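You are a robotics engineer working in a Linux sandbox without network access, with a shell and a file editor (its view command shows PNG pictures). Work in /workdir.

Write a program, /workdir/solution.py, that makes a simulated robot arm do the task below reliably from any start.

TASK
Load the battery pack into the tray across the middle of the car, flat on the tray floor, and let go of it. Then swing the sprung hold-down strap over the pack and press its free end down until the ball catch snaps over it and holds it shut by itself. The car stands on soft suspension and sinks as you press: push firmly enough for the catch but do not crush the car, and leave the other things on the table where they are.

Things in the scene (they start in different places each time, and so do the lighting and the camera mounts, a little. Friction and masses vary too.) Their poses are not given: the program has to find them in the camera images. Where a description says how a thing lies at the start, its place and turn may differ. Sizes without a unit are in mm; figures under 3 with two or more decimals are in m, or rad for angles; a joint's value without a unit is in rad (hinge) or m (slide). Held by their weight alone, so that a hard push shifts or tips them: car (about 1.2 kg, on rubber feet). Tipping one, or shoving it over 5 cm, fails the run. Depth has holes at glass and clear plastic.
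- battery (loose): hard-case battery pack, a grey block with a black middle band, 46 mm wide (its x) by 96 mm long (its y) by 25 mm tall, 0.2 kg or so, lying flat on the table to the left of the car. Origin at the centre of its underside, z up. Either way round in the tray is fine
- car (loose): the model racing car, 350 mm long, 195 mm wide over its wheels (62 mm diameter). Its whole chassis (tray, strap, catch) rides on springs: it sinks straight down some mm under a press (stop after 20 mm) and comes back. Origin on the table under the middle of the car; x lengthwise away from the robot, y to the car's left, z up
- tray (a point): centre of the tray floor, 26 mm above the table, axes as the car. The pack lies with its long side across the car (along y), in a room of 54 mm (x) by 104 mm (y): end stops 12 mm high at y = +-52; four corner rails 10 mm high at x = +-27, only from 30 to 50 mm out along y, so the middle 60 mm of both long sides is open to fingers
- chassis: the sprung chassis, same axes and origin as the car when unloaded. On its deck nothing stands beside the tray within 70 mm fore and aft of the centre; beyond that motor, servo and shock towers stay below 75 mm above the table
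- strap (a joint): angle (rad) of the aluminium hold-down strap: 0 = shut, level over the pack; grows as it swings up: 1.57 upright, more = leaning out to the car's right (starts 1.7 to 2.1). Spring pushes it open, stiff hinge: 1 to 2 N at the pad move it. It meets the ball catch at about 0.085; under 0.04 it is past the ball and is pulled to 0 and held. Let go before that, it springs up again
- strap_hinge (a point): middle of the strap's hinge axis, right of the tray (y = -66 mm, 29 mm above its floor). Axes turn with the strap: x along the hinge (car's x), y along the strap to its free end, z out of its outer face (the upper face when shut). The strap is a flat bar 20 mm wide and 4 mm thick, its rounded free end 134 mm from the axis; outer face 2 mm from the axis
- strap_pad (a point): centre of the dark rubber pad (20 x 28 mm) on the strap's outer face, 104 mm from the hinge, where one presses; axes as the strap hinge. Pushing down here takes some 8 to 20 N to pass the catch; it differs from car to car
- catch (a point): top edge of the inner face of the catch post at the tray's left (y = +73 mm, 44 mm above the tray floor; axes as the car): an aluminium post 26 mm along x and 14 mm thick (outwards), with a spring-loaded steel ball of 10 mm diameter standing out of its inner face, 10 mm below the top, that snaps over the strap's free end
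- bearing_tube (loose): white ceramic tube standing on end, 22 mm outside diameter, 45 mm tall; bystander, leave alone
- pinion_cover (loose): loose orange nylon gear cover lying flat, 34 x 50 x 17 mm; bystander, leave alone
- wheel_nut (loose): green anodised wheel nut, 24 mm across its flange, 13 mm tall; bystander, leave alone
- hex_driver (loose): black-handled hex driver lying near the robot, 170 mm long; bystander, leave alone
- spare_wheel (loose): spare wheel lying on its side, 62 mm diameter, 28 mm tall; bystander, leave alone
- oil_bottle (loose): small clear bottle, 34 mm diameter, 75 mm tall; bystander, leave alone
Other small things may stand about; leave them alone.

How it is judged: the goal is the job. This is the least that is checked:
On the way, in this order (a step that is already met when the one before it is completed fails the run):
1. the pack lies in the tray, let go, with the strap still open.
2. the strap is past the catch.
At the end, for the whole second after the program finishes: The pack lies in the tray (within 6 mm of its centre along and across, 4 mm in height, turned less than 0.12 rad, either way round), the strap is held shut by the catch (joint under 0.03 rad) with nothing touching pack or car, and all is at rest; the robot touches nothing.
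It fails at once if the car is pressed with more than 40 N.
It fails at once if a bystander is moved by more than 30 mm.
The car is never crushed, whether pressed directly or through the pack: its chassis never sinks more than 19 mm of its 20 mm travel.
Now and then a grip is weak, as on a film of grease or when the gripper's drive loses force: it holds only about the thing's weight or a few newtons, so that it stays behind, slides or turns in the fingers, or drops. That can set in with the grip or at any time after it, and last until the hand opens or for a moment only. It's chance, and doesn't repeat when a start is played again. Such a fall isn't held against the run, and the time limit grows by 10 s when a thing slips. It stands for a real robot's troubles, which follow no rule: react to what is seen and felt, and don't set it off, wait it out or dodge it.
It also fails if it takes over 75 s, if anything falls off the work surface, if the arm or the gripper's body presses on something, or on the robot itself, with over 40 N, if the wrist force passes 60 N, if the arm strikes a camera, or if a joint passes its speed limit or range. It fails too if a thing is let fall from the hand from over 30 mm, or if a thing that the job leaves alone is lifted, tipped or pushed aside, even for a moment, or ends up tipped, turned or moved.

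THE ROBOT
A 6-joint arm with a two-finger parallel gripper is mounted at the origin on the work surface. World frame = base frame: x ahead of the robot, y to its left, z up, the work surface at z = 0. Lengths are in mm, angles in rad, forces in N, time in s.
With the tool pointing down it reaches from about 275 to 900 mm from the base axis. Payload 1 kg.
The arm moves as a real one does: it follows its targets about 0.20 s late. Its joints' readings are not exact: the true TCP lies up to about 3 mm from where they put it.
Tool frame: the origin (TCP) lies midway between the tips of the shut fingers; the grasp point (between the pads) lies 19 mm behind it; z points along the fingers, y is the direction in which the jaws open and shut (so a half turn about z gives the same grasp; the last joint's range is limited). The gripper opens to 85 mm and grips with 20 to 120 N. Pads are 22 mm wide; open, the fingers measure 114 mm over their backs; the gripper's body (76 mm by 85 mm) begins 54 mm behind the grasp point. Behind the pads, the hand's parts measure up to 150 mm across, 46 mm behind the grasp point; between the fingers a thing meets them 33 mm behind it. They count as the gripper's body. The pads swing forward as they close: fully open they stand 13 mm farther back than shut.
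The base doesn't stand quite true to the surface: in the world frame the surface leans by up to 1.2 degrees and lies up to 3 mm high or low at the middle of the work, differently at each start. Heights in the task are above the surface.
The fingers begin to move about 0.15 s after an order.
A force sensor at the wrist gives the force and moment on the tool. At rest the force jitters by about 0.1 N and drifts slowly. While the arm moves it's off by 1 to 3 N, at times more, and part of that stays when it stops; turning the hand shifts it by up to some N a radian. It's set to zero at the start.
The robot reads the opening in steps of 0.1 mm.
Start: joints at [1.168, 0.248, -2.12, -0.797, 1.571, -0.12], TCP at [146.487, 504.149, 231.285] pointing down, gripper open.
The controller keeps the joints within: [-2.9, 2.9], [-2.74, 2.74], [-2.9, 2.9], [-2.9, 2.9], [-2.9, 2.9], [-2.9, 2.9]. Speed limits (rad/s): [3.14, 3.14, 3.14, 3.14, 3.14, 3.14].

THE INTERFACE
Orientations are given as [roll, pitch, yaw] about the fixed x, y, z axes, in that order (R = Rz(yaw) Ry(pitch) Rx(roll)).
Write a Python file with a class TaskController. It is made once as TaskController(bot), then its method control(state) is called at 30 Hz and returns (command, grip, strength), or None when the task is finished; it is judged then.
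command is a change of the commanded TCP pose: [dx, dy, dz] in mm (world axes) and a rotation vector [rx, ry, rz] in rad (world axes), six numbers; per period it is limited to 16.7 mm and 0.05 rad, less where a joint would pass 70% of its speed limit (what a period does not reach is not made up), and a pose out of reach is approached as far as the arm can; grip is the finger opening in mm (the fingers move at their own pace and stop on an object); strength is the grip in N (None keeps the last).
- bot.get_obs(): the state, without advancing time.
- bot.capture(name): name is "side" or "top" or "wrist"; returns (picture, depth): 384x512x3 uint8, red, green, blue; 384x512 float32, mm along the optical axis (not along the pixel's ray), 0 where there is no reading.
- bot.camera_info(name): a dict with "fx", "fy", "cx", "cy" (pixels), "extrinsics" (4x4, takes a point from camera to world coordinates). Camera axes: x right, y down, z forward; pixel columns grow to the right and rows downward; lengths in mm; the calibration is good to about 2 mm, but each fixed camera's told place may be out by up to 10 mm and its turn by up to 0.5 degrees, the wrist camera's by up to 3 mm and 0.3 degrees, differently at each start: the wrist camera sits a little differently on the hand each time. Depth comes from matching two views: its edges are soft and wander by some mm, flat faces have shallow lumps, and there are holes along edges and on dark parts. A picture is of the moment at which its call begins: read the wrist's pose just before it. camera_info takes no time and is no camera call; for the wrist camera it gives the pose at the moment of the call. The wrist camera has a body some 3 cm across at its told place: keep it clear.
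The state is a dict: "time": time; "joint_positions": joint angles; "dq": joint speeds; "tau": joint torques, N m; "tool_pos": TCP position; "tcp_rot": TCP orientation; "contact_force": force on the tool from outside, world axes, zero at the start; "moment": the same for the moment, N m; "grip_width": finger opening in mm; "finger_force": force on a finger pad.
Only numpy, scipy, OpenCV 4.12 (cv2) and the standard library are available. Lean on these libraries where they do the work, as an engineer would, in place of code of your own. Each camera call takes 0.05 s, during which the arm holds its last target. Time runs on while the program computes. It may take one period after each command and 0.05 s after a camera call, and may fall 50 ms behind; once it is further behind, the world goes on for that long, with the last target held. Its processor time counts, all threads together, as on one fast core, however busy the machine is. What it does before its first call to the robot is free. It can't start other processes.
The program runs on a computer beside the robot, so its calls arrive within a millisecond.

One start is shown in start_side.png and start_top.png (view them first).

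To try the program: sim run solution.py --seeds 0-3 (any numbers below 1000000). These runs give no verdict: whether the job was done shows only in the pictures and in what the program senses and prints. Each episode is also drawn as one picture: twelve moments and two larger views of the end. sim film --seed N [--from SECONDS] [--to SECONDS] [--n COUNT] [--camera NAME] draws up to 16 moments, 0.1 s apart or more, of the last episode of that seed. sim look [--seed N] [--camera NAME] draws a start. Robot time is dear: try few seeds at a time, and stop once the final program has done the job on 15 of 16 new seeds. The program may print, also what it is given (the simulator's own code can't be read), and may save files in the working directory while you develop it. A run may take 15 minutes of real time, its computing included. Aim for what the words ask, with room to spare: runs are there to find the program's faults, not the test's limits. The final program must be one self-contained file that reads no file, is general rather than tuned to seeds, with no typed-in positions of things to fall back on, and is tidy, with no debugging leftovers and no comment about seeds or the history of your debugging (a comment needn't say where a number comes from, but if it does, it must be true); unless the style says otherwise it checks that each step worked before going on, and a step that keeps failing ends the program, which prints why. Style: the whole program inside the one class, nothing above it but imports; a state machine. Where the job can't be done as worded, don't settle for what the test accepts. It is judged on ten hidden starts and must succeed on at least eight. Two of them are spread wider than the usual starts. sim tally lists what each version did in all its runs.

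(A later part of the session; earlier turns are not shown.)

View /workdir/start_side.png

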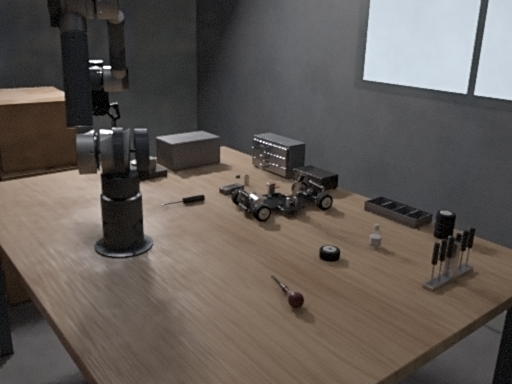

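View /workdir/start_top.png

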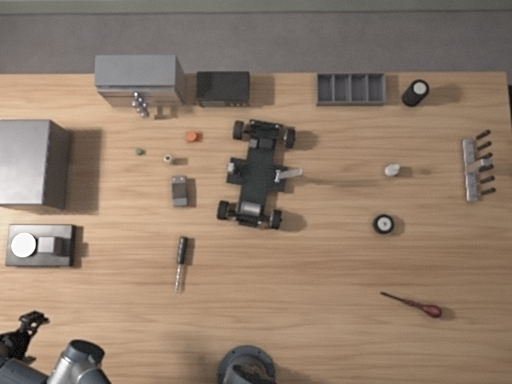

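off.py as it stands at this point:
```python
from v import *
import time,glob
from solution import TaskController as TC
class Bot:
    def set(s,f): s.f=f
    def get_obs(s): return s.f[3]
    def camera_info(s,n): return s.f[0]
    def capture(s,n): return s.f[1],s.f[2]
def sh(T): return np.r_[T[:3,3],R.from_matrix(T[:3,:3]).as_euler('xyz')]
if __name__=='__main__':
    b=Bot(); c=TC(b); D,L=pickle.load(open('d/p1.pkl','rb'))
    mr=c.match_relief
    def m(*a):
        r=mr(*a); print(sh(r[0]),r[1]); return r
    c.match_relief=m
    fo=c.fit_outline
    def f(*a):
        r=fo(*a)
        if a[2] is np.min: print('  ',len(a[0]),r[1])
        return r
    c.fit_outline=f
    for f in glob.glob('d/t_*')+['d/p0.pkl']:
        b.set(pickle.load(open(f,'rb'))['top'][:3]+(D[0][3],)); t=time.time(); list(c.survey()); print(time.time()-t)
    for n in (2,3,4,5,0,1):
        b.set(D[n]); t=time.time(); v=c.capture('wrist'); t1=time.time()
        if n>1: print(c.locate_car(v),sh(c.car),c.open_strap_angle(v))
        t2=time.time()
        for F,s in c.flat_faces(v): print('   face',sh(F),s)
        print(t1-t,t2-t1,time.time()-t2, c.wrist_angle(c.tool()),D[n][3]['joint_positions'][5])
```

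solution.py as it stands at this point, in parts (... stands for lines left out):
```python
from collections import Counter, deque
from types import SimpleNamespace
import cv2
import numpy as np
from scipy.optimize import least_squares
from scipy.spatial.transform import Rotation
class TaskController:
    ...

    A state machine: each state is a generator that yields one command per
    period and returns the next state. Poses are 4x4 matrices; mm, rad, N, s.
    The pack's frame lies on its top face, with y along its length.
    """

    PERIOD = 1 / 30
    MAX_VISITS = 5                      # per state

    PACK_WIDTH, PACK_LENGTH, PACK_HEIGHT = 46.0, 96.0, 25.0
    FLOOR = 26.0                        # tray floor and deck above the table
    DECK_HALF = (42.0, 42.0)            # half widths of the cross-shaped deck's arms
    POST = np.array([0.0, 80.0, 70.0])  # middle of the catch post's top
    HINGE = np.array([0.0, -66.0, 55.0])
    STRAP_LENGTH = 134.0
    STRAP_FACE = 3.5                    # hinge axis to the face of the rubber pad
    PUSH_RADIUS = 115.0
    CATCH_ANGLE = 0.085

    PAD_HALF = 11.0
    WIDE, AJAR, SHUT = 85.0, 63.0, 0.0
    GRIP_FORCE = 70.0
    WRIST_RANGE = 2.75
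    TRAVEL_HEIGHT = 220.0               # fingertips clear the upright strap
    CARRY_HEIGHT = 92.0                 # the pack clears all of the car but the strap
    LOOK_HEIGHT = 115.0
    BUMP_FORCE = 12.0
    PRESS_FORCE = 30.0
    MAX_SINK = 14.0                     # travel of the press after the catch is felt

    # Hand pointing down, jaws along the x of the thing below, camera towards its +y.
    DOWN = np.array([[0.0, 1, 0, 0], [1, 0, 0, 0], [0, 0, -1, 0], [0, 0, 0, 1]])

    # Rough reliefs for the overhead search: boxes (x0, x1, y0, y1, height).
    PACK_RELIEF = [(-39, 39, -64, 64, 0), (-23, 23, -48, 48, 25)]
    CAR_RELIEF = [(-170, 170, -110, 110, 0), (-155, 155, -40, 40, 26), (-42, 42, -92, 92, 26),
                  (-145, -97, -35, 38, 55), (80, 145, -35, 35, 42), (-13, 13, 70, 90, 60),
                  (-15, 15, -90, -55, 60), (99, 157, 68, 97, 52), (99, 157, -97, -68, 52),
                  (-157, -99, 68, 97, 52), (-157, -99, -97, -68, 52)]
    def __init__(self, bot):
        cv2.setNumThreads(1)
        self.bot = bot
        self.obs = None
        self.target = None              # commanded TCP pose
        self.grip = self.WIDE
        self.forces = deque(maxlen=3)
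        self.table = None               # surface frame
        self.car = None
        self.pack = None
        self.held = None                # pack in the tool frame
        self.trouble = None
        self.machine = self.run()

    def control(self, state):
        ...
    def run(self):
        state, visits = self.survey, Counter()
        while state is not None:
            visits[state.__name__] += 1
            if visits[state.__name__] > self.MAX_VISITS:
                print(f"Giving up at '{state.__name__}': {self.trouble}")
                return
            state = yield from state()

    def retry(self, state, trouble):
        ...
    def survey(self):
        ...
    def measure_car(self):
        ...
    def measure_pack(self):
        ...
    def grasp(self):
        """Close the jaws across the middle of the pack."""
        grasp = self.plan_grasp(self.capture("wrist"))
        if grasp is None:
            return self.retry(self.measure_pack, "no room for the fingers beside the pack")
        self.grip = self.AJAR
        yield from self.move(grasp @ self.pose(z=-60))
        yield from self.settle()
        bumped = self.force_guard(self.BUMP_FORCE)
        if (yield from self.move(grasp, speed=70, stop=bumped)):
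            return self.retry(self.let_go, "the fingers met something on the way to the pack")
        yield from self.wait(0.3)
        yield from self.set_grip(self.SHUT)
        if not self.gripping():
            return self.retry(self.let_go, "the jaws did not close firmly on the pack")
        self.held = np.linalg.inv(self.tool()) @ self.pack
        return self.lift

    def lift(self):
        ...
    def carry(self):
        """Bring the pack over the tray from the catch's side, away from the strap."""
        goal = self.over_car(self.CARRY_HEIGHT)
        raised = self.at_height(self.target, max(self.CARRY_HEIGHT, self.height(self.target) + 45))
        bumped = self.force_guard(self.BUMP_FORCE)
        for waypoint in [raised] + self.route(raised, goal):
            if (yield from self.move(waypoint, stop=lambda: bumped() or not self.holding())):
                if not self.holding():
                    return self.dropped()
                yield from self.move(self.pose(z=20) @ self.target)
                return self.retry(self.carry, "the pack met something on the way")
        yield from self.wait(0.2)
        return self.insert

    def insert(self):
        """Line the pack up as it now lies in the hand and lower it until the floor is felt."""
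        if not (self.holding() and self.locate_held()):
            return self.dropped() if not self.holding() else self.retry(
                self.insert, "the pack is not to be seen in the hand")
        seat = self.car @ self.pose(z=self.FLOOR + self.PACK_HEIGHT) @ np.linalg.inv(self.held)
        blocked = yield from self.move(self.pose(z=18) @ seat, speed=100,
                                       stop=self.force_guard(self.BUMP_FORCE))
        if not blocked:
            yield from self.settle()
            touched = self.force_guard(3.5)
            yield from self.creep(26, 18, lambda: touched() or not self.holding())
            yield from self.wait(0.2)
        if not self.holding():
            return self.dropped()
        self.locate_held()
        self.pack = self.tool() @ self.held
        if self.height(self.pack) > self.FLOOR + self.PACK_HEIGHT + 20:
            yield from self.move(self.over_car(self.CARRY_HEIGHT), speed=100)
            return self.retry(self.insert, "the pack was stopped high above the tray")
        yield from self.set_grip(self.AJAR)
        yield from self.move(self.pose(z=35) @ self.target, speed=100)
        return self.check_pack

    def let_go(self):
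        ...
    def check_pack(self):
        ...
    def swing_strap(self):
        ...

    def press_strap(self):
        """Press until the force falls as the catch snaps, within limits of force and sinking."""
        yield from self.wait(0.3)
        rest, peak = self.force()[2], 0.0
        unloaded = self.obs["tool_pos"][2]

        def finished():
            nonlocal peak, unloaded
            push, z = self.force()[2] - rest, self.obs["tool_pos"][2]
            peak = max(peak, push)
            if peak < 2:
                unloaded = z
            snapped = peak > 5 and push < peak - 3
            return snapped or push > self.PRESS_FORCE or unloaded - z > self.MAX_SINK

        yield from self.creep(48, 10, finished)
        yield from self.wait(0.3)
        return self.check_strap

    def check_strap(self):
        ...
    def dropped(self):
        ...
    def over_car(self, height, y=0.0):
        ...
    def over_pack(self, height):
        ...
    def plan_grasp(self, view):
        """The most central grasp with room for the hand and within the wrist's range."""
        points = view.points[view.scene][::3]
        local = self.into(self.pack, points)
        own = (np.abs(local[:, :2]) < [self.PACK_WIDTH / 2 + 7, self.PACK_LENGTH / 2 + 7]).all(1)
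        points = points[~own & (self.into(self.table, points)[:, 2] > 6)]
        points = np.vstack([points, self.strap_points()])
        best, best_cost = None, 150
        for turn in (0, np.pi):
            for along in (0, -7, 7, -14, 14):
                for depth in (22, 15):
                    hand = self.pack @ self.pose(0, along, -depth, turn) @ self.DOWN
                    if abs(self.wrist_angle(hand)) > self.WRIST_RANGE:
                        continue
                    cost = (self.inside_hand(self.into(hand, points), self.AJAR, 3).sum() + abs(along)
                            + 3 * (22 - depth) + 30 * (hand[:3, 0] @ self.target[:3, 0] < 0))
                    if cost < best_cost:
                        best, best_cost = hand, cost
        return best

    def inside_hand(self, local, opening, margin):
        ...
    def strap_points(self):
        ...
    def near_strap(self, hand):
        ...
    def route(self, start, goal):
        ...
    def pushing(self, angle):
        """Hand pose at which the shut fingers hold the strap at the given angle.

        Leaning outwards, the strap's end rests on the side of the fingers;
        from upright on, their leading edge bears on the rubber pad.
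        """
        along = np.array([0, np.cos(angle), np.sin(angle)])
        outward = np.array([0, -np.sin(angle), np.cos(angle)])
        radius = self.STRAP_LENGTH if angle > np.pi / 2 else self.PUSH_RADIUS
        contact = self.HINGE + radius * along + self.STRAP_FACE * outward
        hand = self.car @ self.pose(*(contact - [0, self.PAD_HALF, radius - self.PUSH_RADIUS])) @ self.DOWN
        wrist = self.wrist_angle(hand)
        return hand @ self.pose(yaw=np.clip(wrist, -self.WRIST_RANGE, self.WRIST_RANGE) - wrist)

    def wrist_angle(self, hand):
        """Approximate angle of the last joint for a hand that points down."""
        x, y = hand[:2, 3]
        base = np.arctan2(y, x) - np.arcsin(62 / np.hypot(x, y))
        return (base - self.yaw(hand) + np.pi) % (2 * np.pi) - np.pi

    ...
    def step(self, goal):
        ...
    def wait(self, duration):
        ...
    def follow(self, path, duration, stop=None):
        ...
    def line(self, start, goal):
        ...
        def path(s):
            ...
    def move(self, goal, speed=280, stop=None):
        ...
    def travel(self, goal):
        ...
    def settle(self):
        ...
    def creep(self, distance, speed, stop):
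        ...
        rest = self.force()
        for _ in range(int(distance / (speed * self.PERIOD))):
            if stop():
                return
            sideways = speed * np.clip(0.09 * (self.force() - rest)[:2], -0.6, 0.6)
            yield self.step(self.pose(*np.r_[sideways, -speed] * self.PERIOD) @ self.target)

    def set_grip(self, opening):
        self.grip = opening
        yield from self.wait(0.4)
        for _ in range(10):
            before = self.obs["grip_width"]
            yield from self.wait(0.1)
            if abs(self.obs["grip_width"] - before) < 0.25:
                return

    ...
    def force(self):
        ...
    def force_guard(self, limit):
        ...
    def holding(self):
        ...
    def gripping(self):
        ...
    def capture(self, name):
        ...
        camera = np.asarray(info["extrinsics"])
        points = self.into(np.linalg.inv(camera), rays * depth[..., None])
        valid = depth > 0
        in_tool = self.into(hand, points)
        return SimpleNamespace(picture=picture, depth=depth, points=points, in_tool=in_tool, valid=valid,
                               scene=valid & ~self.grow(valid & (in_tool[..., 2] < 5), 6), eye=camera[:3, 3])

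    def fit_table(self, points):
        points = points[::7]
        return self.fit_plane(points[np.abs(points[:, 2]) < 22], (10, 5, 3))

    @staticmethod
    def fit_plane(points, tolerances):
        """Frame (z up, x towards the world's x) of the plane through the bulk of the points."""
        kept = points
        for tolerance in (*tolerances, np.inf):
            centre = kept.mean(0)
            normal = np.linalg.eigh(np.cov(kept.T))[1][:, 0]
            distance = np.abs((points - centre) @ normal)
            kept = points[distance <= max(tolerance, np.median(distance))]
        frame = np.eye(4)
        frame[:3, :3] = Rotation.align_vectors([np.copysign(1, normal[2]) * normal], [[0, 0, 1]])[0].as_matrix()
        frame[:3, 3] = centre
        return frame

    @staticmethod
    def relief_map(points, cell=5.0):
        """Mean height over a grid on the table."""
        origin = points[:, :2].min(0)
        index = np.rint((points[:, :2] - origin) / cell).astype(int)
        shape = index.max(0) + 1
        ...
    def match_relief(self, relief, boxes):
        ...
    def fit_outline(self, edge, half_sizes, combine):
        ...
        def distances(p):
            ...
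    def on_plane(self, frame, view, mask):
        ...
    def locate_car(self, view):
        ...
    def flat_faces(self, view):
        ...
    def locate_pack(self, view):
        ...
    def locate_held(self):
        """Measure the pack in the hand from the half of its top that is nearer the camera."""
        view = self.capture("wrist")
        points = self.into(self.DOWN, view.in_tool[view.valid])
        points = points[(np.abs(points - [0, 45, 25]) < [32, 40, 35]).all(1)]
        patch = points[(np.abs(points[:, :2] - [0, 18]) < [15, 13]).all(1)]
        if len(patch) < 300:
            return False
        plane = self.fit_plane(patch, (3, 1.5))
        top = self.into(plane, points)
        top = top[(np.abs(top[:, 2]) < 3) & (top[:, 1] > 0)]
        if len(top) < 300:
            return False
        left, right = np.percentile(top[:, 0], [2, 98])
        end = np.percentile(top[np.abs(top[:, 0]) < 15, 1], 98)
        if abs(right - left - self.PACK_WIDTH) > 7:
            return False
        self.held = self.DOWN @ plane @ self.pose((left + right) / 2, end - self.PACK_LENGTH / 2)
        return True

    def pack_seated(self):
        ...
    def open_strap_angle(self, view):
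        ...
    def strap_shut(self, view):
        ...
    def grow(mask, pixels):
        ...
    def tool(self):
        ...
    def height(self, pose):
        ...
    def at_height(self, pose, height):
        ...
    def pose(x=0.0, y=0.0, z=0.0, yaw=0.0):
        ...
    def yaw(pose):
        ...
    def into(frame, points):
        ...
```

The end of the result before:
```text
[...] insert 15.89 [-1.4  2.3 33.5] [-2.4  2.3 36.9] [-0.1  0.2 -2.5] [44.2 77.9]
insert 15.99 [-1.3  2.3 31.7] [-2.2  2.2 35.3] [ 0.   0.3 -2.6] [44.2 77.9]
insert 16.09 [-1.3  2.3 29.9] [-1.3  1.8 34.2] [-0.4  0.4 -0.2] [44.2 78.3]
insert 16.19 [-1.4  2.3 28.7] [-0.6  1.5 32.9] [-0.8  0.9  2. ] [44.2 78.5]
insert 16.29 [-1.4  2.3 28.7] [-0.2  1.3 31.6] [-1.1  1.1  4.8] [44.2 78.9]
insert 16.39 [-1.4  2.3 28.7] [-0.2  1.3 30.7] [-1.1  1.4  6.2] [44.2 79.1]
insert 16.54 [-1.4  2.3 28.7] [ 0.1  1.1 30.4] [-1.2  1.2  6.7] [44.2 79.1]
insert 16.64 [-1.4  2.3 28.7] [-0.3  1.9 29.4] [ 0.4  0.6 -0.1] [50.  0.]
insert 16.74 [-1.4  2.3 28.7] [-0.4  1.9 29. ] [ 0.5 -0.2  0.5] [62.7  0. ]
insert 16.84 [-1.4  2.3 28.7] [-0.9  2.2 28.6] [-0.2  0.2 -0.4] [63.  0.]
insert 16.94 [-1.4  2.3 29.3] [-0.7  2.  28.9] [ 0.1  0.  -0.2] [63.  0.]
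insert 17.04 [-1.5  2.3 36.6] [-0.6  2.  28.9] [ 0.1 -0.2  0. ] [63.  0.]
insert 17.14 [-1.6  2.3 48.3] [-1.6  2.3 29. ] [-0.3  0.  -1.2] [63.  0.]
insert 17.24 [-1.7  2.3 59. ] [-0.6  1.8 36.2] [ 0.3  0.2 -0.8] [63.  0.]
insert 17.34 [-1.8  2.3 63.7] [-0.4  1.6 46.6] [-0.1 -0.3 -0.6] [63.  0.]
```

```bash
cd /workdir; python3 - <<'E'
s=open('solution.py').read()
def rep(a,b):
    global s
    assert s.count(a)==1,a
    s=s.replace(a,b)
def span(a,b,n):
    global s
    i=s.index(a); j=s.index(b,i); s=s[:i]+n+s[j:]
rep("MAX_VISITS = 5                      # per state","MAX_FAILURES = 3                    # of one kind")
rep("        self.trouble = None\n","        self.failures = Counter()\n")
span("        state, visits =","    # ----",'''        state = self.survey
        while state is not None:
            state = yield from state()

    def retry(self, state, trouble):
        """Report a failed step; go on with the given state unless it keeps failing."""
        self.failures[trouble] += 1
        if self.failures[trouble] >= self.MAX_FAILURES:
            print(f"Giving up after {self.MAX_FAILURES} tries: {trouble}.")
            return None
        print(f"Trying again at {self.obs['time']:.1f} s: {trouble}.")
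        return state

''')
span("        def finished():","        return self.check_strap\n",'''        def snapped():
            nonlocal peak
            peak = max(peak, self.force()[2] - rest)
            return peak > 5 and self.force()[2] - rest < peak - 4

        def reached(limit):
            nonlocal unloaded
            if peak < 2:
                unloaded = self.obs["tool_pos"][2]
            return peak > limit or unloaded - self.obs["tool_pos"][2] > self.MAX_SINK

        for limit in self.PRESS_FORCES:
            yield from self.creep(40, 10, lambda: snapped() or reached(limit))
            if snapped() or not reached(limit) or (yield from self.wiggle(snapped)):
                break
        yield from self.wait(0.3)
''')
rep("PRESS_FORCE = 30.0","PRESS_FORCES = (19.0, 29.0)         # the second only if the catch sticks")
rep("    def set_grip(",'''    def wiggle(self, stop):
        """Twist the fingertips to and fro to break static friction; True if stop() fires."""
        middle = self.target
        for phase in np.linspace(0, 4 * np.pi, 37):
            if stop():
                return True
            yield self.step(middle @ self.pose(yaw=0.06 * np.sin(phase)))
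        return False

    def set_grip(''')
rep("""        wrist = self.wrist_angle(hand)
        return hand""","""        hand[:3, :3] = hand[:3, :3] @ Rotation.from_euler("y", -self.PUSH_LEAN).as_matrix()
        wrist = self.wrist_angle(hand)
        return hand""")
rep("    CATCH_ANGLE =","    PUSH_LEAN = 0.2                     # of the hand, towards the catch\n    CATCH_ANGLE =")
rep("""        yield from self.move(grasp @ self.pose(z=-60))
        yield from self.settle()
        bumped = self.force_guard(self.BUMP_FORCE)
        if (yield from self.move(grasp, speed=70, stop=bumped)):
""","""        for waypoint in self.route(self.target, grasp @ self.pose(z=-60)):
            yield from self.move(waypoint)
        yield from self.settle()
        if (yield from self.move(grasp, speed=70, stop=self.force_guard(6))):
""")
span("        if not (self.holding() and self.locate_held()):","        blocked =",'''        if not self.holding():
            return self.dropped()
        if not self.locate_held():
            yield from self.wait(0.3)
            return self.retry(self.insert, "the pack is not to be seen in the hand")
        if self.held[2, 2] > -np.cos(0.2):
            # Levelling a pack turned this far would lean the hand into the strap.
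            self.held[:3, :3] = self.DOWN[:3, :3]
        seat = self.car @ self.pose(z=self.FLOOR + self.PACK_HEIGHT) @ np.linalg.inv(self.held)
''')
open('solution.py','w').write(s)
E
(cat solution.py wrap.txt exp.txt; echo "MODE='plain'") > exp.py; sim run exp.py --seeds 8 | grep -v coarse
cat > inj.txt <<'E'

_W=TaskController
class TaskController(_W):
    inj=0
    def hook(s,st,r):
        if s.inj==0 and s.name in('carry','insert'):
            if np.linalg.norm(s.into(s.car,st['tool_pos'])[:2])<DIST: s.inj=1; print('inject',st['time'])
        if s.inj==1:
            if r[1]>0: s.inj=2
            else: return (r[0],47.5 if st['finger_force']>1 else 0,r[2])
        return r
E
i=20; for d in 300 180 110 50; do (cat solution.py wrap.txt inj.txt; echo "DIST=$d") > inj.py; sim run inj.py --seeds $i | grep -v coarse; i=$((i+1)); done
```

```text
seed 8: ran (17.06 s, 0.39 s of it while the program computed)
  peaks (forces smoothed over 0.04 s; joint_speed as a share of its limit): {'wrist_N': 19.76, 'joint_speed': 0.38}
  printed:
    13.22 [ 0.1 36.6 68.6] [1.5 0.4 1.1] [ 0.217 -0.161  0.038]
    13.36 [ 0.1 36.7 67.3] [1.2 0.7 2. ] [ 0.239 -0.107  0.032]
    13.49 [ 0.2 36.7 66.3] [0.2 0.7 3.8] [ 0.231  0.097 -0.011]
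    13.62 [ 0.4 36.7 65.2] [-0.5  1.1  6.1] [ 0.212  0.261 -0.037]
    13.76 [ 0.5 36.7 64.2] [-2.   1.5  8. ] [ 0.199  0.536 -0.078]
    13.89 [ 0.6 36.7 63.3] [-3.5  1.7  9.9] [ 0.171  0.848 -0.131]
    14.03 [ 0.6 36.8 62.4] [-4.1  1.8 11.8] [ 0.114  0.991 -0.155]
    14.16 [ 0.6 36.7 61.8] [-4.6  1.5 13. ] [ 0.042  1.024 -0.163]
    14.29 [ 0.6 36.8 61.1] [-4.3  1.6 14.4] [-0.008  1.022 -0.169]
    14.43 [ 0.6 36.8 60.4] [-4.2  1.3 15.9] [-0.062  0.999 -0.161]
    14.56 [ 0.5 36.8 59.8] [-4.2  1.6 17.4] [-0.131  0.962 -0.152]
    14.69 [ 0.6 36.8 59.2] [-4.1  1.3 18.8] [-0.177  0.939 -0.154]
    14.82 [ 0.7 36.9 58.4] [-2.3  1.3 18.3] [-0.225  0.593 -0.099]
    14.96 [-1.7 37.6 54.4] [ 2.2 -0.5  6.9] [-0.082 -0.685  0.117]
    15.09 [-1.3 37.6 54. ] [2.8 0.  8.9] [-0.14  -0.443  0.094]
    15.22 [-1.3 37.7 53.9] [2.4 0.1 9.5] [-0.134 -0.38   0.071]
    15.36 [-1.3 37.7 53.8] [2.5 0.1 9.6] [-0.139 -0.397  0.072]
    15.49 [-1.5 37.7 54.7] [ 4.4 -0.6  6.4] [-0.152 -0.754  0.136]
    15.62 [-5.2 38.5 57.8] [ 1.5 -0.   1.1] [ 0.097 -0.118  0.02 ]
    key 377.32 survey@0.0 measure_car@0.1 swing_strap@5.8 press_strap@12.3
    press peak 17.9 q6 2.02
seed 8 drawn, picture: /workdir/pics/film_34_8.png
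1 run
seed 20: ran (41.13 s, 0.46 s of it while the program computed)
  peaks (forces smoothed over 0.04 s; joint_speed as a share of its limit): {'wrist_N': 18.51, 'joint_speed': 0.42}
  printed:
     pack in car True [-134.322  326.74    26.025   -0.      -0.005    2.222]
     held True [ 0.421 -1.912 20.875 -0.004  0.001 -0.   ] w 44.5 f 75.0 h 39.8
    inject 13.675
    Trying again at 14.3 s: the pack fell out of the fingers.
     pack in car True [-95.868 203.325  25.449  -0.001  -0.      2.295]
     held True [ 0.212 -0.789 21.01  -0.008  0.002 -0.   ] w 44.5 f 74.8 h 39.4
     held True [ 0.37  -0.635 17.573  0.002  0.     0.   ] w 44.2 f 78.0 h 109.6
     held True [ 0.246 -0.371 17.583  0.001  0.002  0.   ] w 44.2 f 79.1 h 47.4
     pack in car True [ 1.106  0.875 50.401  0.004  0.001 -0.007]
    The pack lies in the tray and the catch holds the strap.
    key 353.99 survey@0.0 measure_car@0.1 measure_pack@5.8 grasp@9.0 lift@11.8 carry@12.4 let_go@14.3 measure_pack@15.6 grasp@16.6 lift@19.8 carry@20.4 insert@22.6 check_pack@26.2 swing_strap@27.3 press_strap@34.0 check_strap@37.1
    press peak 17.4 q6 1.95
seed 20 drawn, picture: /workdir/pics/film_35_20.png
1 run
seed 21: ran (21.01 s, 0.41 s of it while the program computed)
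  peaks (forces smoothed over 0.04 s; joint_speed as a share of its limit): {'wrist_N': 3.49, 'joint_speed': 0.31}
  printed:
     pack in car True [-33.036 283.503  25.089   0.001   0.002   2.797]
     held True [-0.014 -2.793 21.085 -0.005  0.    -0.   ] w 44.5 f 75.2 h 38.8
    inject 12.3083
    Trying again at 13.0 s: the pack fell out of the fingers.
     pack in car False [ 1.16   2.034 25.011 -0.004  0.001 -0.008]
     pack in car True [-70.751  96.097  25.305   0.001   0.003  -2.977]
    Trying again at 16.7 s: the pack was not where expected.
     pack in car True [-72.642  98.488  25.098  -0.001  -0.     -2.992]
    Trying again at 18.4 s: no room for the fingers beside the pack.
     pack in car True [-72.13   98.231  25.108  -0.     -0.003  -2.993]
    Trying again at 19.0 s: no room for the fingers beside the pack.
     pack in car True [-72.589  98.411  25.044  -0.001   0.001  -2.999]
    Giving up after 3 tries: no room for the fingers beside the pack.
    key 390.84 survey@0.0 measure_car@0.1 measure_pack@5.4 grasp@7.4 lift@10.3 carry@10.9 insert@13.0 let_go@13.0 measure_pack@14.3 measure_pack@16.7 grasp@18.3 measure_pack@18.4 grasp@19.0 measure_pack@19.0 grasp@19.6
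seed 21 drawn, picture: /workdir/pics/film_36_21.png
1 run
seed 22: ran (38.84 s, 0.47 s of it while the program computed)
  peaks (forces smoothed over 0.04 s; joint_speed as a share of its limit): {'wrist_N': 21.08, 'joint_speed': 0.36}
  printed:
     pack in car True [-26.674 324.02   24.677  -0.     -0.     -0.117]
     held True [ 0.443 -1.538 21.697 -0.009  0.002 -0.   ] w 44.6 f 75.2 h 39.3
    inject 13.15
    Trying again at 13.7 s: the pack fell out of the fingers.
     pack in car True [ 0.318 12.026 57.62   0.134 -0.016  0.194]
     held True [ 0.326 -1.409 21.596 -0.009 -0.004  0.   ] w 44.6 f 74.3 h 71.6
     held True [ 0.275 -1.521 21.513 -0.005 -0.003  0.   ] w 44.6 f 74.2 h 116.3
     held True [ 0.484 -1.208 21.619 -0.012 -0.002  0.   ] w 44.6 f 75.3 h 48.4
     pack in car True [ 2.386  0.422 50.932 -0.001  0.002  0.01 ]
    The pack lies in the tray and the catch holds the strap.
    key 348.57 survey@0.0 measure_car@0.1 measure_pack@6.0 grasp@8.0 lift@10.9 carry@11.5 insert@13.7 let_go@13.7 measure_pack@14.8 grasp@15.8 lift@18.4 carry@19.0 insert@20.1 check_pack@23.6 swing_strap@24.9 press_strap@31.8 check_strap@34.8
    press peak 19.7 q6 2.16
seed 22 drawn, picture: /workdir/pics/film_37_22.png
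1 run
seed 23: ran (32.42 s, 0.47 s of it while the program computed)
  peaks (forces smoothed over 0.04 s; joint_speed as a share of its limit): {'wrist_N': 16.46, 'joint_speed': 0.35}
  printed:
     pack in car True [-99.436 464.879  27.14    0.002  -0.001   0.672]
     held True [ 0.462 -2.142 21.298 -0.006 -0.003  0.   ] w 44.4 f 74.6 h 41.2
    inject 13.7
     held False [ 0.462 -2.142 21.298 -0.006 -0.003  0.   ] w 47.5 f 0.0 h 114.9
    Trying again at 14.4 s: the pack is not to be seen in the hand.
    Trying again at 14.4 s: the pack fell out of the fingers.
     pack in car True [-3.245  0.194 50.467  0.     0.     3.129]
     pack in car True [-3.187 -0.3   50.459  0.     0.003  3.127]
    The pack lies in the tray and the catch holds the strap.
    key 349.85 survey@0.0 measure_car@0.1 measure_pack@5.7 grasp@8.0 lift@10.9 carry@11.5 insert@14.0 insert@14.4 let_go@14.4 measure_pack@15.7 check_pack@16.4 swing_strap@17.6 press_strap@25.6 check_strap@28.5
    press peak 15.0 q6 1.85
seed 23 drawn, picture: /workdir/pics/film_38_23.png
1 run
```

```bash
cd /workdir; cat > ed.py <<'E'
s=open('solution.py').read()
def rep(a,b):
    global s
    assert s.count(a)==1,a
    s=s.replace(a,b); open('solution.py','w').write(s)
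def span(a,b,n):
    global s
    i=s.index(a); j=s.index(b,i); s=s[:i]+n+s[j:]; open('solution.py','w').write(s)
E
python3 - <<'E'
from ed import *
rep("(0, -7, 7, -14, 14)","(0, -7, 7, -14, 14, 22, 30)")
rep('''"""The most central grasp with room for the hand and within the wrist's range."""''','''"""The most central grasp with room for the hand and within the wrist's range.

        Far from the middle, only the end that will face the catch may be taken.
        """''')
span("        patch = points[","        return True\n",'''        patch = points[(np.abs(points[:, :2]) < [15, 25]).all(1)]
        if len(patch) < 300:
            return False
        plane = self.fit_plane(patch, (3, 1.5, 1))
        x, y, z = self.into(plane, points).T
        top = np.abs(z) < 3
        end = np.percentile(y[top & (np.abs(x) < 15)], 99)
        clear_of_pads = top & (points[:, 1] > self.PAD_HALF + 7)
        middle = -plane[0, 3]
        if clear_of_pads.sum() > 1500:
            middle = np.percentile(x[clear_of_pads], [2, 98]).mean()
        self.held = self.DOWN @ plane @ self.pose(middle, end - self.PACK_LENGTH / 2)
''')
rep("(np.abs(points - [0, 45, 25]) < [32, 40, 35])","(np.abs(points - [0, 22, 25]) < [30, 47, 30])")
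rep("from the half of its top that is nearer the camera","from its top face and the end nearer the camera")
E
for p in 21:180 24:145 25:230 26:130 27:85; do (cat solution.py wrap.txt inj.txt; echo "DIST=${p#*:}") > inj.py; sim run inj.py --seeds ${p%:*} | grep -v coarse; done
```

```text
seed 21: ran (29.55 s, 0.43 s of it while the program computed)
  peaks (forces smoothed over 0.04 s; joint_speed as a share of its limit): {'wrist_N': 3.69, 'joint_speed': 0.31}
  printed:
     pack in car True [-33.611 283.623  25.108   0.001   0.004   2.804]
     held True [ 0.025 -3.098 20.989 -0.001  0.005 -0.   ] w 44.5 f 75.2 h 38.7
    inject 12.3333
    Trying again at 12.9 s: the pack fell out of the fingers.
     pack in car False [-0.127 14.771 25.011 -0.003  0.007 -0.032]
     pack in car False [-0.127 14.771 25.011 -0.003  0.007 -0.032]
     pack in car False [-0.127 14.771 25.011 -0.003  0.007 -0.032]
    Trying again at 18.0 s: the pack's broad face is not to be seen.
     pack in car False [-0.127 14.771 25.011 -0.003  0.007 -0.032]
     pack in car False [-0.127 14.771 25.011 -0.003  0.007 -0.032]
     pack in car False [-0.127 14.771 25.011 -0.003  0.007 -0.032]
    Trying again at 23.1 s: the pack's broad face is not to be seen.
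     pack in car False [-0.127 14.771 25.011 -0.003  0.007 -0.032]
     pack in car False [-0.127 14.771 25.011 -0.003  0.007 -0.032]
     pack in car False [-0.127 14.771 25.011 -0.003  0.007 -0.032]
    Giving up after 3 tries: the pack's broad face is not to be seen.
    key 390.84 survey@0.0 measure_car@0.1 measure_pack@5.4 grasp@7.4 lift@10.3 carry@10.9 let_go@12.9 measure_pack@14.2 measure_pack@18.0 measure_pack@23.1
seed 21 drawn, picture: /workdir/pics/film_39_21.png
1 run
seed 24: ran (41.0 s, 0.5 s of it while the program computed)
  peaks (forces smoothed over 0.04 s; joint_speed as a share of its limit): {'wrist_N': 19.46, 'joint_speed': 0.43}
  printed:
     pack in car True [-62.676 566.422  24.92    0.001  -0.001   0.719]
     held True [-2.12  -1.72  20.745  0.     0.001  0.   ] w 44.6 f 75.4 h 38.4
    inject 14.3167
    Trying again at 14.8 s: the pack fell out of the fingers.
     pack in car True [-38.193  16.2    56.493   0.001  -0.22    0.692]
     held True [-2.159 -1.941 13.654  0.005 -0.011 -0.   ] w 44.5 f 63.2 h 69.7
     held True [-2.257 -1.992 13.658  0.006 -0.011 -0.   ] w 44.5 f 63.1 h 106.5
     held True [-2.011 -1.651 13.734  0.008 -0.006 -0.   ] w 44.5 f 63.2 h 47.8
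     pack in car True [ 1.246  1.428 50.643 -0.002 -0.001  0.004]
    The pack lies in the tray and the catch holds the strap.
    key 341.08 survey@0.0 measure_car@0.1 measure_pack@5.9 grasp@8.6 lift@11.4 carry@12.0 let_go@14.8 measure_pack@16.1 grasp@16.9 lift@20.2 carry@20.8 insert@22.4 check_pack@25.8 swing_strap@27.0 press_strap@34.3 check_strap@37.0
    press peak 17.8 q6 2.87
seed 24 drawn, picture: /workdir/pics/film_40_24.png
1 run
seed 25: stopped at 4.45 s: the program stopped with an error, or used up its computing time (4.45 s, 0.42 s of it while the program computed)
  peaks (forces smoothed over 0.04 s; joint_speed as a share of its limit): {'wrist_N': 0.98, 'joint_speed': 0.34}
  printed:
    /workdir/inj.py:505: RuntimeWarning: Degrees of freedom <= 0 for slice
      normal = np.linalg.eigh(np.cov(kept.T))[1][:, 0]
    numpy/lib/_function_base_impl.py:2914: RuntimeWarning: divide by zero encountered in divide
      c *= np.true_divide(1, fact)
    numpy/lib/_function_base_impl.py:2914: RuntimeWarning: invalid value encountered in multiply
      c *= np.true_divide(1, fact)
    Traceback (most recent call last):
      File "/workdir/inj.py", line 714, in control
        r=super().control(st)
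      File "/workdir/inj.py", line 72, in control
        command = next(self.machine, None)
      File "/workdir/inj.py", line 78, in run
        state = yield from state()
                ^^^^^^^^^^^^^^^^^^
      File "/workdir/inj.py", line 736, in g
        return (yield from f(s))
                ^^^^^^^^^^^^^^^
      File "/workdir/inj.py", line 109, in measure_car
        if self.locate_car(self.capture("wrist")):
           ~~~~~~~~~~~~~~~^^^^^^^^^^^^^^^^^^^^^^^
      File "/workdir/inj.py", line 566, in locate_car
        table = self.fit_table(view.points[view.scene & (np.abs(self.into(self.table, view.points)[..., 2]) < 16)])
      File "/workdir/inj.py", line 497, in fit_table
        return self.fit_plane(points[np.abs(points[:, 2]) < 22], (10, 5, 3))
               ~~~~~~~~~~~~~~^^^^^^^^^^^^^^^^^^^^^^^^^^^^^^^^^^^^^^^^^^^^^^^
      File "/workdir/inj.py", line 505, in fit_plane
        normal = np.linalg.eigh(np.cov(kept.T))[1][:, 0]
                 ~~~~~~~~~~~~~~^^^^^^^^^^^^^^^^
    numpy.linalg.LinAlgError: Eigenvalues did not converge
seed 25 drawn, picture: /workdir/pics/film_41_25.png
1 run
seed 26: ran (40.39 s, 0.46 s of it while the program computed)
  peaks (forces smoothed over 0.04 s; joint_speed as a share of its limit): {'wrist_N': 18.89, 'joint_speed': 0.46}
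  printed:
     pack in car True [178.082 516.284  27.267  -0.001  -0.001   1.074]
     held True [-0.797 -1.786 21.592 -0.001  0.002 -0.   ] w 44.5 f 75.5 h 41.6
    inject 15.1
    Trying again at 15.7 s: the pack fell out of the fingers.
     pack in car True [ 2.816  3.083 57.138  0.127  0.002 -0.148]
     held True [-0.752 -2.249 21.228  0.    -0.    -0.   ] w 44.5 f 75.3 h 70.7
     held True [-0.637 -2.181 21.209  0.001  0.001  0.   ] w 44.5 f 75.2 h 115.1
     held True [-0.628 -2.082 21.229  0.004  0.     0.   ] w 44.5 f 76.4 h 48.3
     pack in car True [ 1.214  0.867 51.017 -0.001  0.002  0.004]
    The pack lies in the tray and the catch holds the strap.
    key 373.70 survey@0.0 measure_car@0.1 measure_pack@6.9 grasp@9.5 lift@12.3 carry@12.9 insert@15.7 let_go@15.7 measure_pack@17.0 grasp@17.8 lift@20.4 carry@21.0 insert@21.9 check_pack@25.4 swing_strap@26.7 press_strap@33.5 check_strap@36.3
    press peak 17.7 q6 2.43
seed 26 drawn, picture: /workdir/pics/film_42_26.png
1 run
seed 27: ran (29.76 s, 0.47 s of it while the program computed)
  peaks (forces smoothed over 0.04 s; joint_speed as a share of its limit): {'wrist_N': 14.4, 'joint_speed': 0.35}
  printed:
     pack in car True [-76.412 390.199  25.273   0.001  -0.      2.882]
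     held True [ 1.837 -2.135 21.861 -0.002  0.    -0.   ] w 44.6 f 75.6 h 40.0
    inject 13.1583
     held False [ 1.837 -2.135 21.861 -0.002  0.    -0.   ] w 41.6 f 0.0 h 115.6
    Trying again at 13.9 s: the pack is not to be seen in the hand.
    Trying again at 13.9 s: the pack fell out of the fingers.
     pack in car True [-1.643 -0.928 51.19   0.003  0.002  3.139]
     pack in car True [-1.656 -0.96  51.171  0.003  0.     3.133]
    The pack lies in the tray and the catch holds the strap.
    key 332.94 survey@0.0 measure_car@0.1 measure_pack@5.7 grasp@7.8 lift@10.6 carry@11.2 insert@13.6 insert@13.9 let_go@13.9 measure_pack@15.2 check_pack@16.0 swing_strap@16.8 press_strap@23.6 check_strap@25.8
    press peak 11.8 q6 1.86
seed 27 drawn, picture: /workdir/pics/film_43_27.png
1 run
```

```bash
cd /workdir; cat > a.py <<'E'
from off import *
F,L=pickle.load(open('d/r_341.08.pkl','rb'))
print(sh(F[-1][5]))
for n in dict.fromkeys(x[0] for x in L): print(n,min(l[-1] for m,l in L if m==n))
F,L=pickle.load(open('d/r_390.84.pkl','rb'))
cv2.imwrite('d/a.png',np.vstack([pair(F[6],lo=0,hi=100),pair(F[7],lo=0,hi=100)]))
b=Bot();c=TC(b)
for f in F[6:9]:
    b.set(f); c.car,c.table=f[5:7]; print()
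    for P,s in c.flat_faces(c.capture('wrist')): print(sh(np.linalg.inv(c.car)@P),s)
for fn in glob.glob('d/r_*'):
    F,L=pickle.load(open(fn,'rb')); print(fn,sh(np.linalg.inv(F[3][5])@F[1][5]))
E
python3 a.py
```

View /workdir/d/a.png

```text
[ 515.562 -188.905   -1.106    0.017   -0.013    0.01 ]
survey -0.12014350447836239
measure_car -2.0610173142419868
measure_pack -2.0644766438075646
grasp -2.866688342692042
lift -2.8372598319598703
carry -2.837244262360878
let_go -2.0549861162202303
insert -2.0846995146923226
check_pack -2.0599552645331753
swing_strap -2.242564901778703
press_strap -1.9231585373045166
check_strap -2.063331457061308

[-72.907  92.287  45.877   0.001  -0.001   3.029] [25.432 84.99 ]
[115.668  82.299  56.106  -0.514   0.018   1.55 ] [24.885 41.516]
[-112.706   82.248   54.756    0.638   -0.004    1.566] [25.614 39.749]
[ 0.087 79.441 70.095 -0.005 -0.021  0.851] [19.028 18.586]
[92.003 28.698 40.319  0.017 -0.011  1.583] [22.521 25.559]
[-103.804    3.925   61.21    -0.017   -0.476    3.122] [28.954 62.582]
[95.608 -8.605 50.115  0.008 -0.007 -3.14 ] [30.508 36.479]

[-72.61   95.818  46.334   0.006   0.003   3.034] [23.099 92.32 ]
[119.606  82.095  57.879  -0.357  -0.005   1.574] [24.539 42.636]
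[-120.225   82.21    59.024    0.316   -0.161    1.552] [24.355 41.984]
[-24.588  57.781  26.759   0.006  -0.014   3.071] [33.777 65.537]
[24.722 63.121 26.481 -0.01   0.004  3.137] [33.239 53.285]
[137.765  -0.375  26.438   0.004  -0.013  -3.128] [30.881 82.36 ]
[-105.893    4.596   62.935   -0.026   -0.312    3.126] [28.604 68.29 ]
[ 96.055 -10.618  50.34   -0.012   0.003  -3.134] [29.409 38.133]

[137.033  -0.878  26.662  -0.007  -0.007  -3.126] [30.835 81.547]
[-107.09     3.254   62.732   -0.018   -0.284   -3.111] [28.512 66.208]
[92.404 25.796 40.711  0.039  0.004  1.612] [21.975 24.154]
[ 95.794 -13.07   50.603  -0.     -0.005  -3.141] [28.848 36.813]
[ 28.953 -64.344  26.636  -0.     -0.054   3.103] [24.788 55.065]
[-27.28  -65.444  26.811  -0.007   0.023   3.114] [26.929 52.36 ]
[119.696 -80.793  58.634  -0.327  -0.002   1.589] [25.109 41.786]
[-119.987  -82.186   58.654    0.352    0.032    1.526] [25.06  41.183]
d/r_391.14.pkl [ 1.885  1.022 -0.266  0.007  0.003 -0.021]
d/r_357.47.pkl [ 4.809  5.226 -0.253  0.003  0.    -0.017]
d/r_331.53.pkl [-13.55   -1.96    3.822  -0.002   0.011  -0.025]
d/r_390.84.pkl [ 3.745 10.671  3.523  0.007  0.001  0.022]
d/r_353.99.pkl [  2.01  -11.862   7.523  -0.002   0.005  -0.02 ]
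d/r_318.67.pkl [ 3.156  1.353 -2.652  0.003 -0.004  0.01 ]
d/r_390.01.pkl [-1.639 -6.298  5.43  -0.004 -0.001 -0.004]
d/r_336.84.pkl [-0.379 -8.898  8.477 -0.003  0.002  0.025]
d/r_349.85.pkl [ 0.197 -7.915 -6.289  0.003  0.004  0.005]
d/r_348.57.pkl [ 0.471 -4.623  5.148  0.     0.    -0.028]
d/r_347.08.pkl [ 0.081 -4.004 -3.277  0.001  0.004 -0.027]
d/r_355.55.pkl [ 2.028 15.916 -5.615  0.011  0.     0.028]
d/r_332.94.pkl [ 8.576 -6.244  1.519 -0.009  0.004  0.03 ]
d/r_351.37.pkl [-4.027 -2.472 -4.768  0.002  0.003  0.023]
d/r_377.32.pkl [-0.179 -5.521  6.988  0.002  0.005 -0.03 ]
d/r_345.04.pkl [10.744  8.45   1.049  0.003  0.001  0.022]
d/r_341.08.pkl [-5.569 11.268 -5.367  0.003  0.004 -0.01 ]
d/r_337.61.pkl [ 2.114  6.171 -3.073  0.007 -0.003 -0.042]
d/r_366.66.pkl [13.035  1.228 -5.365 -0.003  0.002 -0.025]
d/r_373.70.pkl [-10.032   9.122  -6.203   0.008   0.002   0.027]
```

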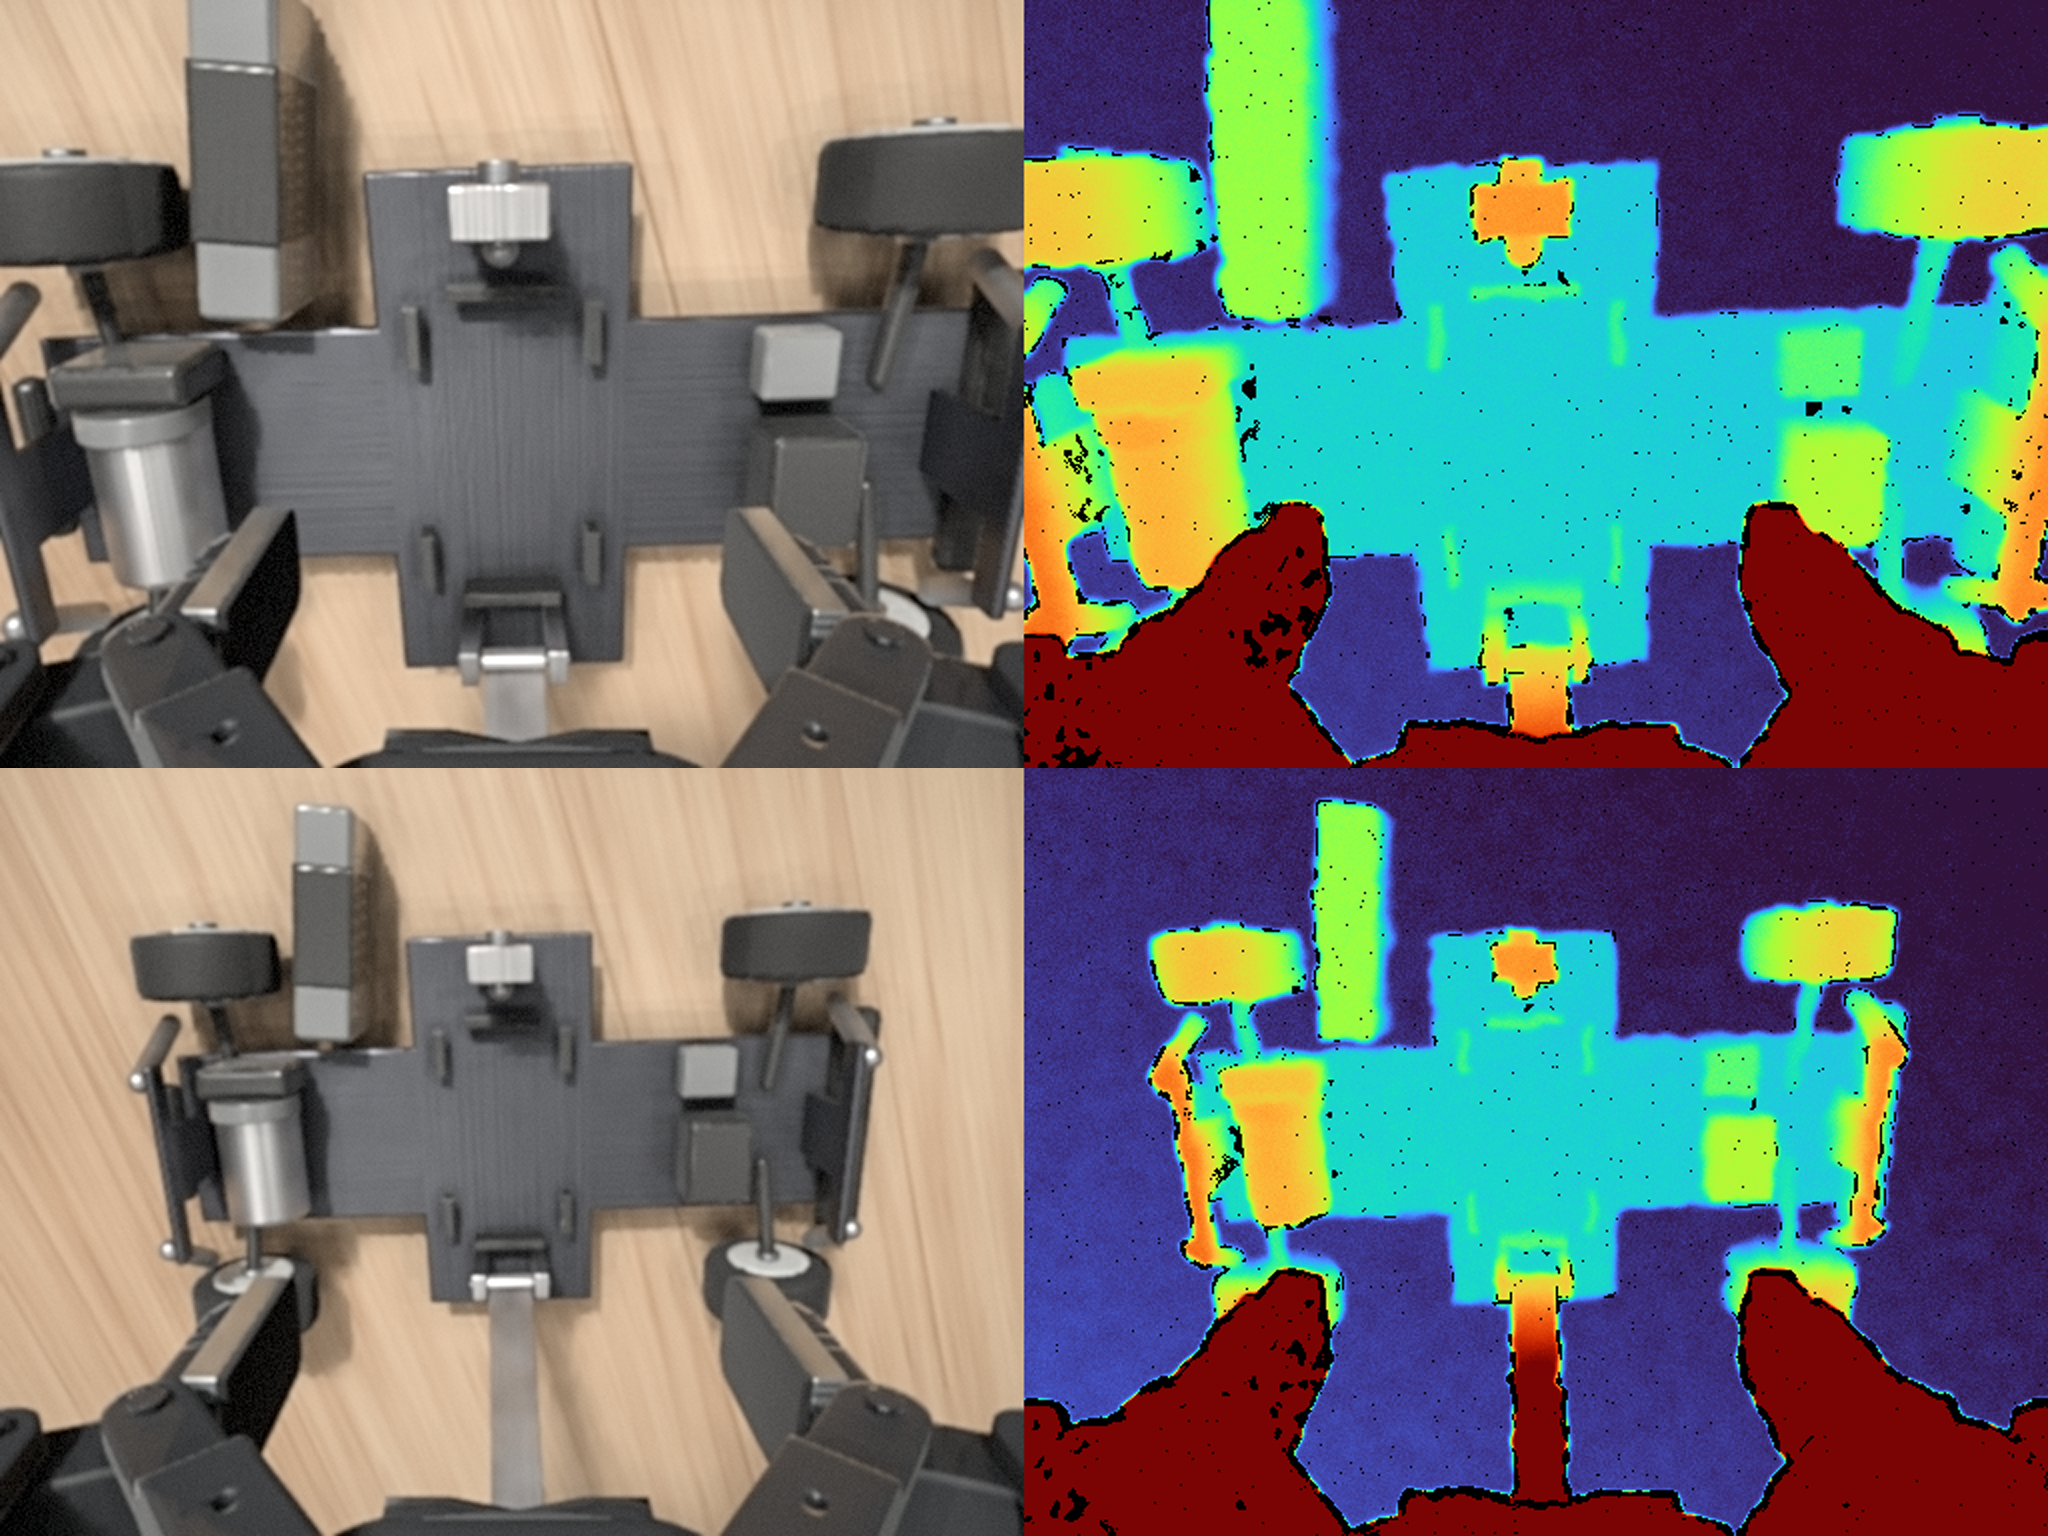

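```bash
cd /workdir; python3 - <<'E'
from ed import *
rep('''for a hand that points down."""
        x, y = hand[:2, 3]''','''for a hand that points roughly down."""
        x, y = hand[:2, 3] - self.WRIST_LENGTH * hand[:2, 2]''')
rep("    WRIST_RANGE = 2.75\n","    WRIST_RANGE = 2.75\n    WRIST_LENGTH = 290.0                # about from the wrist's centre to the TCP\n")
span("    def fit_table","    @staticmethod",'''    def fit_table(self, points):
        """The plane through the points at the most common height."""
        points = points[::7]
        counts, edges = np.histogram(points[:, 2], np.arange(-48, 49, 8))
        # The deck can fill as much of a close view as the table, so take the lowest full level.
        level = edges[np.argmax(counts > 0.4 * counts.max())] + 4
        return self.fit_plane(points[np.abs(points[:, 2] - level) < 18], (10, 5, 3))

''')
rep('"""The plane through the points at the most common height."""','"""Frame of the work surface among the points."""')
rep("""        table = self.fit_table(view.points[view.scene & (np.abs(self.into(self.table, view.points)[..., 2]) < 16)])
""","""        if view.scene.mean() < 0.2:
            return False
        table = self.fit_table(view.points[view.scene])
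""")
E
cat solution.py wrap.txt > dev.py; sim run dev.py --seeds 25; cat > a.py <<'E'
from off import *
import os
b=Bot();c=TC(b)
for k in ('341.08','373.70'):
  F,L=pickle.load(open('d/r_%s.pkl'%k,'rb'))
  for f in F:
    if f[4]=='lift': c.obs=f[3]; print(c.wrist_angle(c.tool()),f[3]['joint_positions'][5])
F,L=pickle.load(open(max(glob.glob('d/r_*'),key=os.path.getmtime),'rb'))
print([(f[4],round((f[2]>0).mean(),2)) for f in F]); print(sh(F[1][5]),sh(F[-1][5]))
cv2.imwrite('d/a.png',np.vstack([pair(F[0],1,lo=-30,hi=70),pair(F[1],1,lo=-30,hi=70)]))
print(min((f[2]>0).mean() for fn in glob.glob('d/r_*') for f in pickle.load(open(fn,'rb'))[0]))
E
python3 a.py
```

View /workdir/d/a.png

```text
seed 25: ran (33.82 s, 0.47 s of it while the program computed)
  peaks (forces smoothed over 0.04 s; joint_speed as a share of its limit): {'wrist_N': 18.98, 'joint_speed': 0.34}
  printed:
     coarse [ 588.834 -108.389   -0.087] 14.8
     coarse [368.839 366.613   0.785] 6.4
     pack in car True [-255.281  448.142   23.932   -0.001    0.002    1.011]
     held True [-2.006 -2.631 21.012  0.002 -0.002 -0.   ] w 44.5 f 75.4 h 37.7
     held True [-1.976 -2.568 20.997  0.002  0.001  0.   ] w 44.5 f 75.4 h 112.6
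     held True [-1.938 -2.358 21.007  0.003  0.002  0.   ] w 44.5 f 76.6 h 47.7
     pack in car True [ 1.691  1.258 50.509  0.     0.003  3.139]
    The pack lies in the tray and the catch holds the strap.
    key 362.47 survey@0.0 measure_car@0.1 measure_pack@6.1 grasp@8.6 lift@12.1 carry@12.7 insert@15.4 check_pack@18.9 swing_strap@20.2 press_strap@26.8 check_strap@29.8
    press peak 17.5 q6 1.90
seed 25 drawn, picture: /workdir/pics/film_44_25.png
1 run
-1.7102626137923562 -1.7109064422144107
-2.8739087917712927 -2.8372048669058407
-2.4302521532683006 -2.432452135734099
-2.1877065543192997 -2.182561905508181
[('survey', np.float64(0.96)), ('measure_car', np.float64(0.97)), ('measure_car', np.float64(0.97)), ('measure_pack', np.float64(0.97)), ('grasp', np.float64(0.96)), ('lift', np.float64(0.97)), ('insert', np.float64(0.97)), ('insert', np.float64(0.98)), ('check_pack', np.float64(0.96)), ('swing_strap', np.float64(0.97)), ('check_strap', np.float64(0.97))]
[ 588.834 -108.389  -22.234   -0.008    0.017   -0.087] [ 592.028 -106.041    0.89    -0.005    0.015   -0.087]
0.9580027262369791
```

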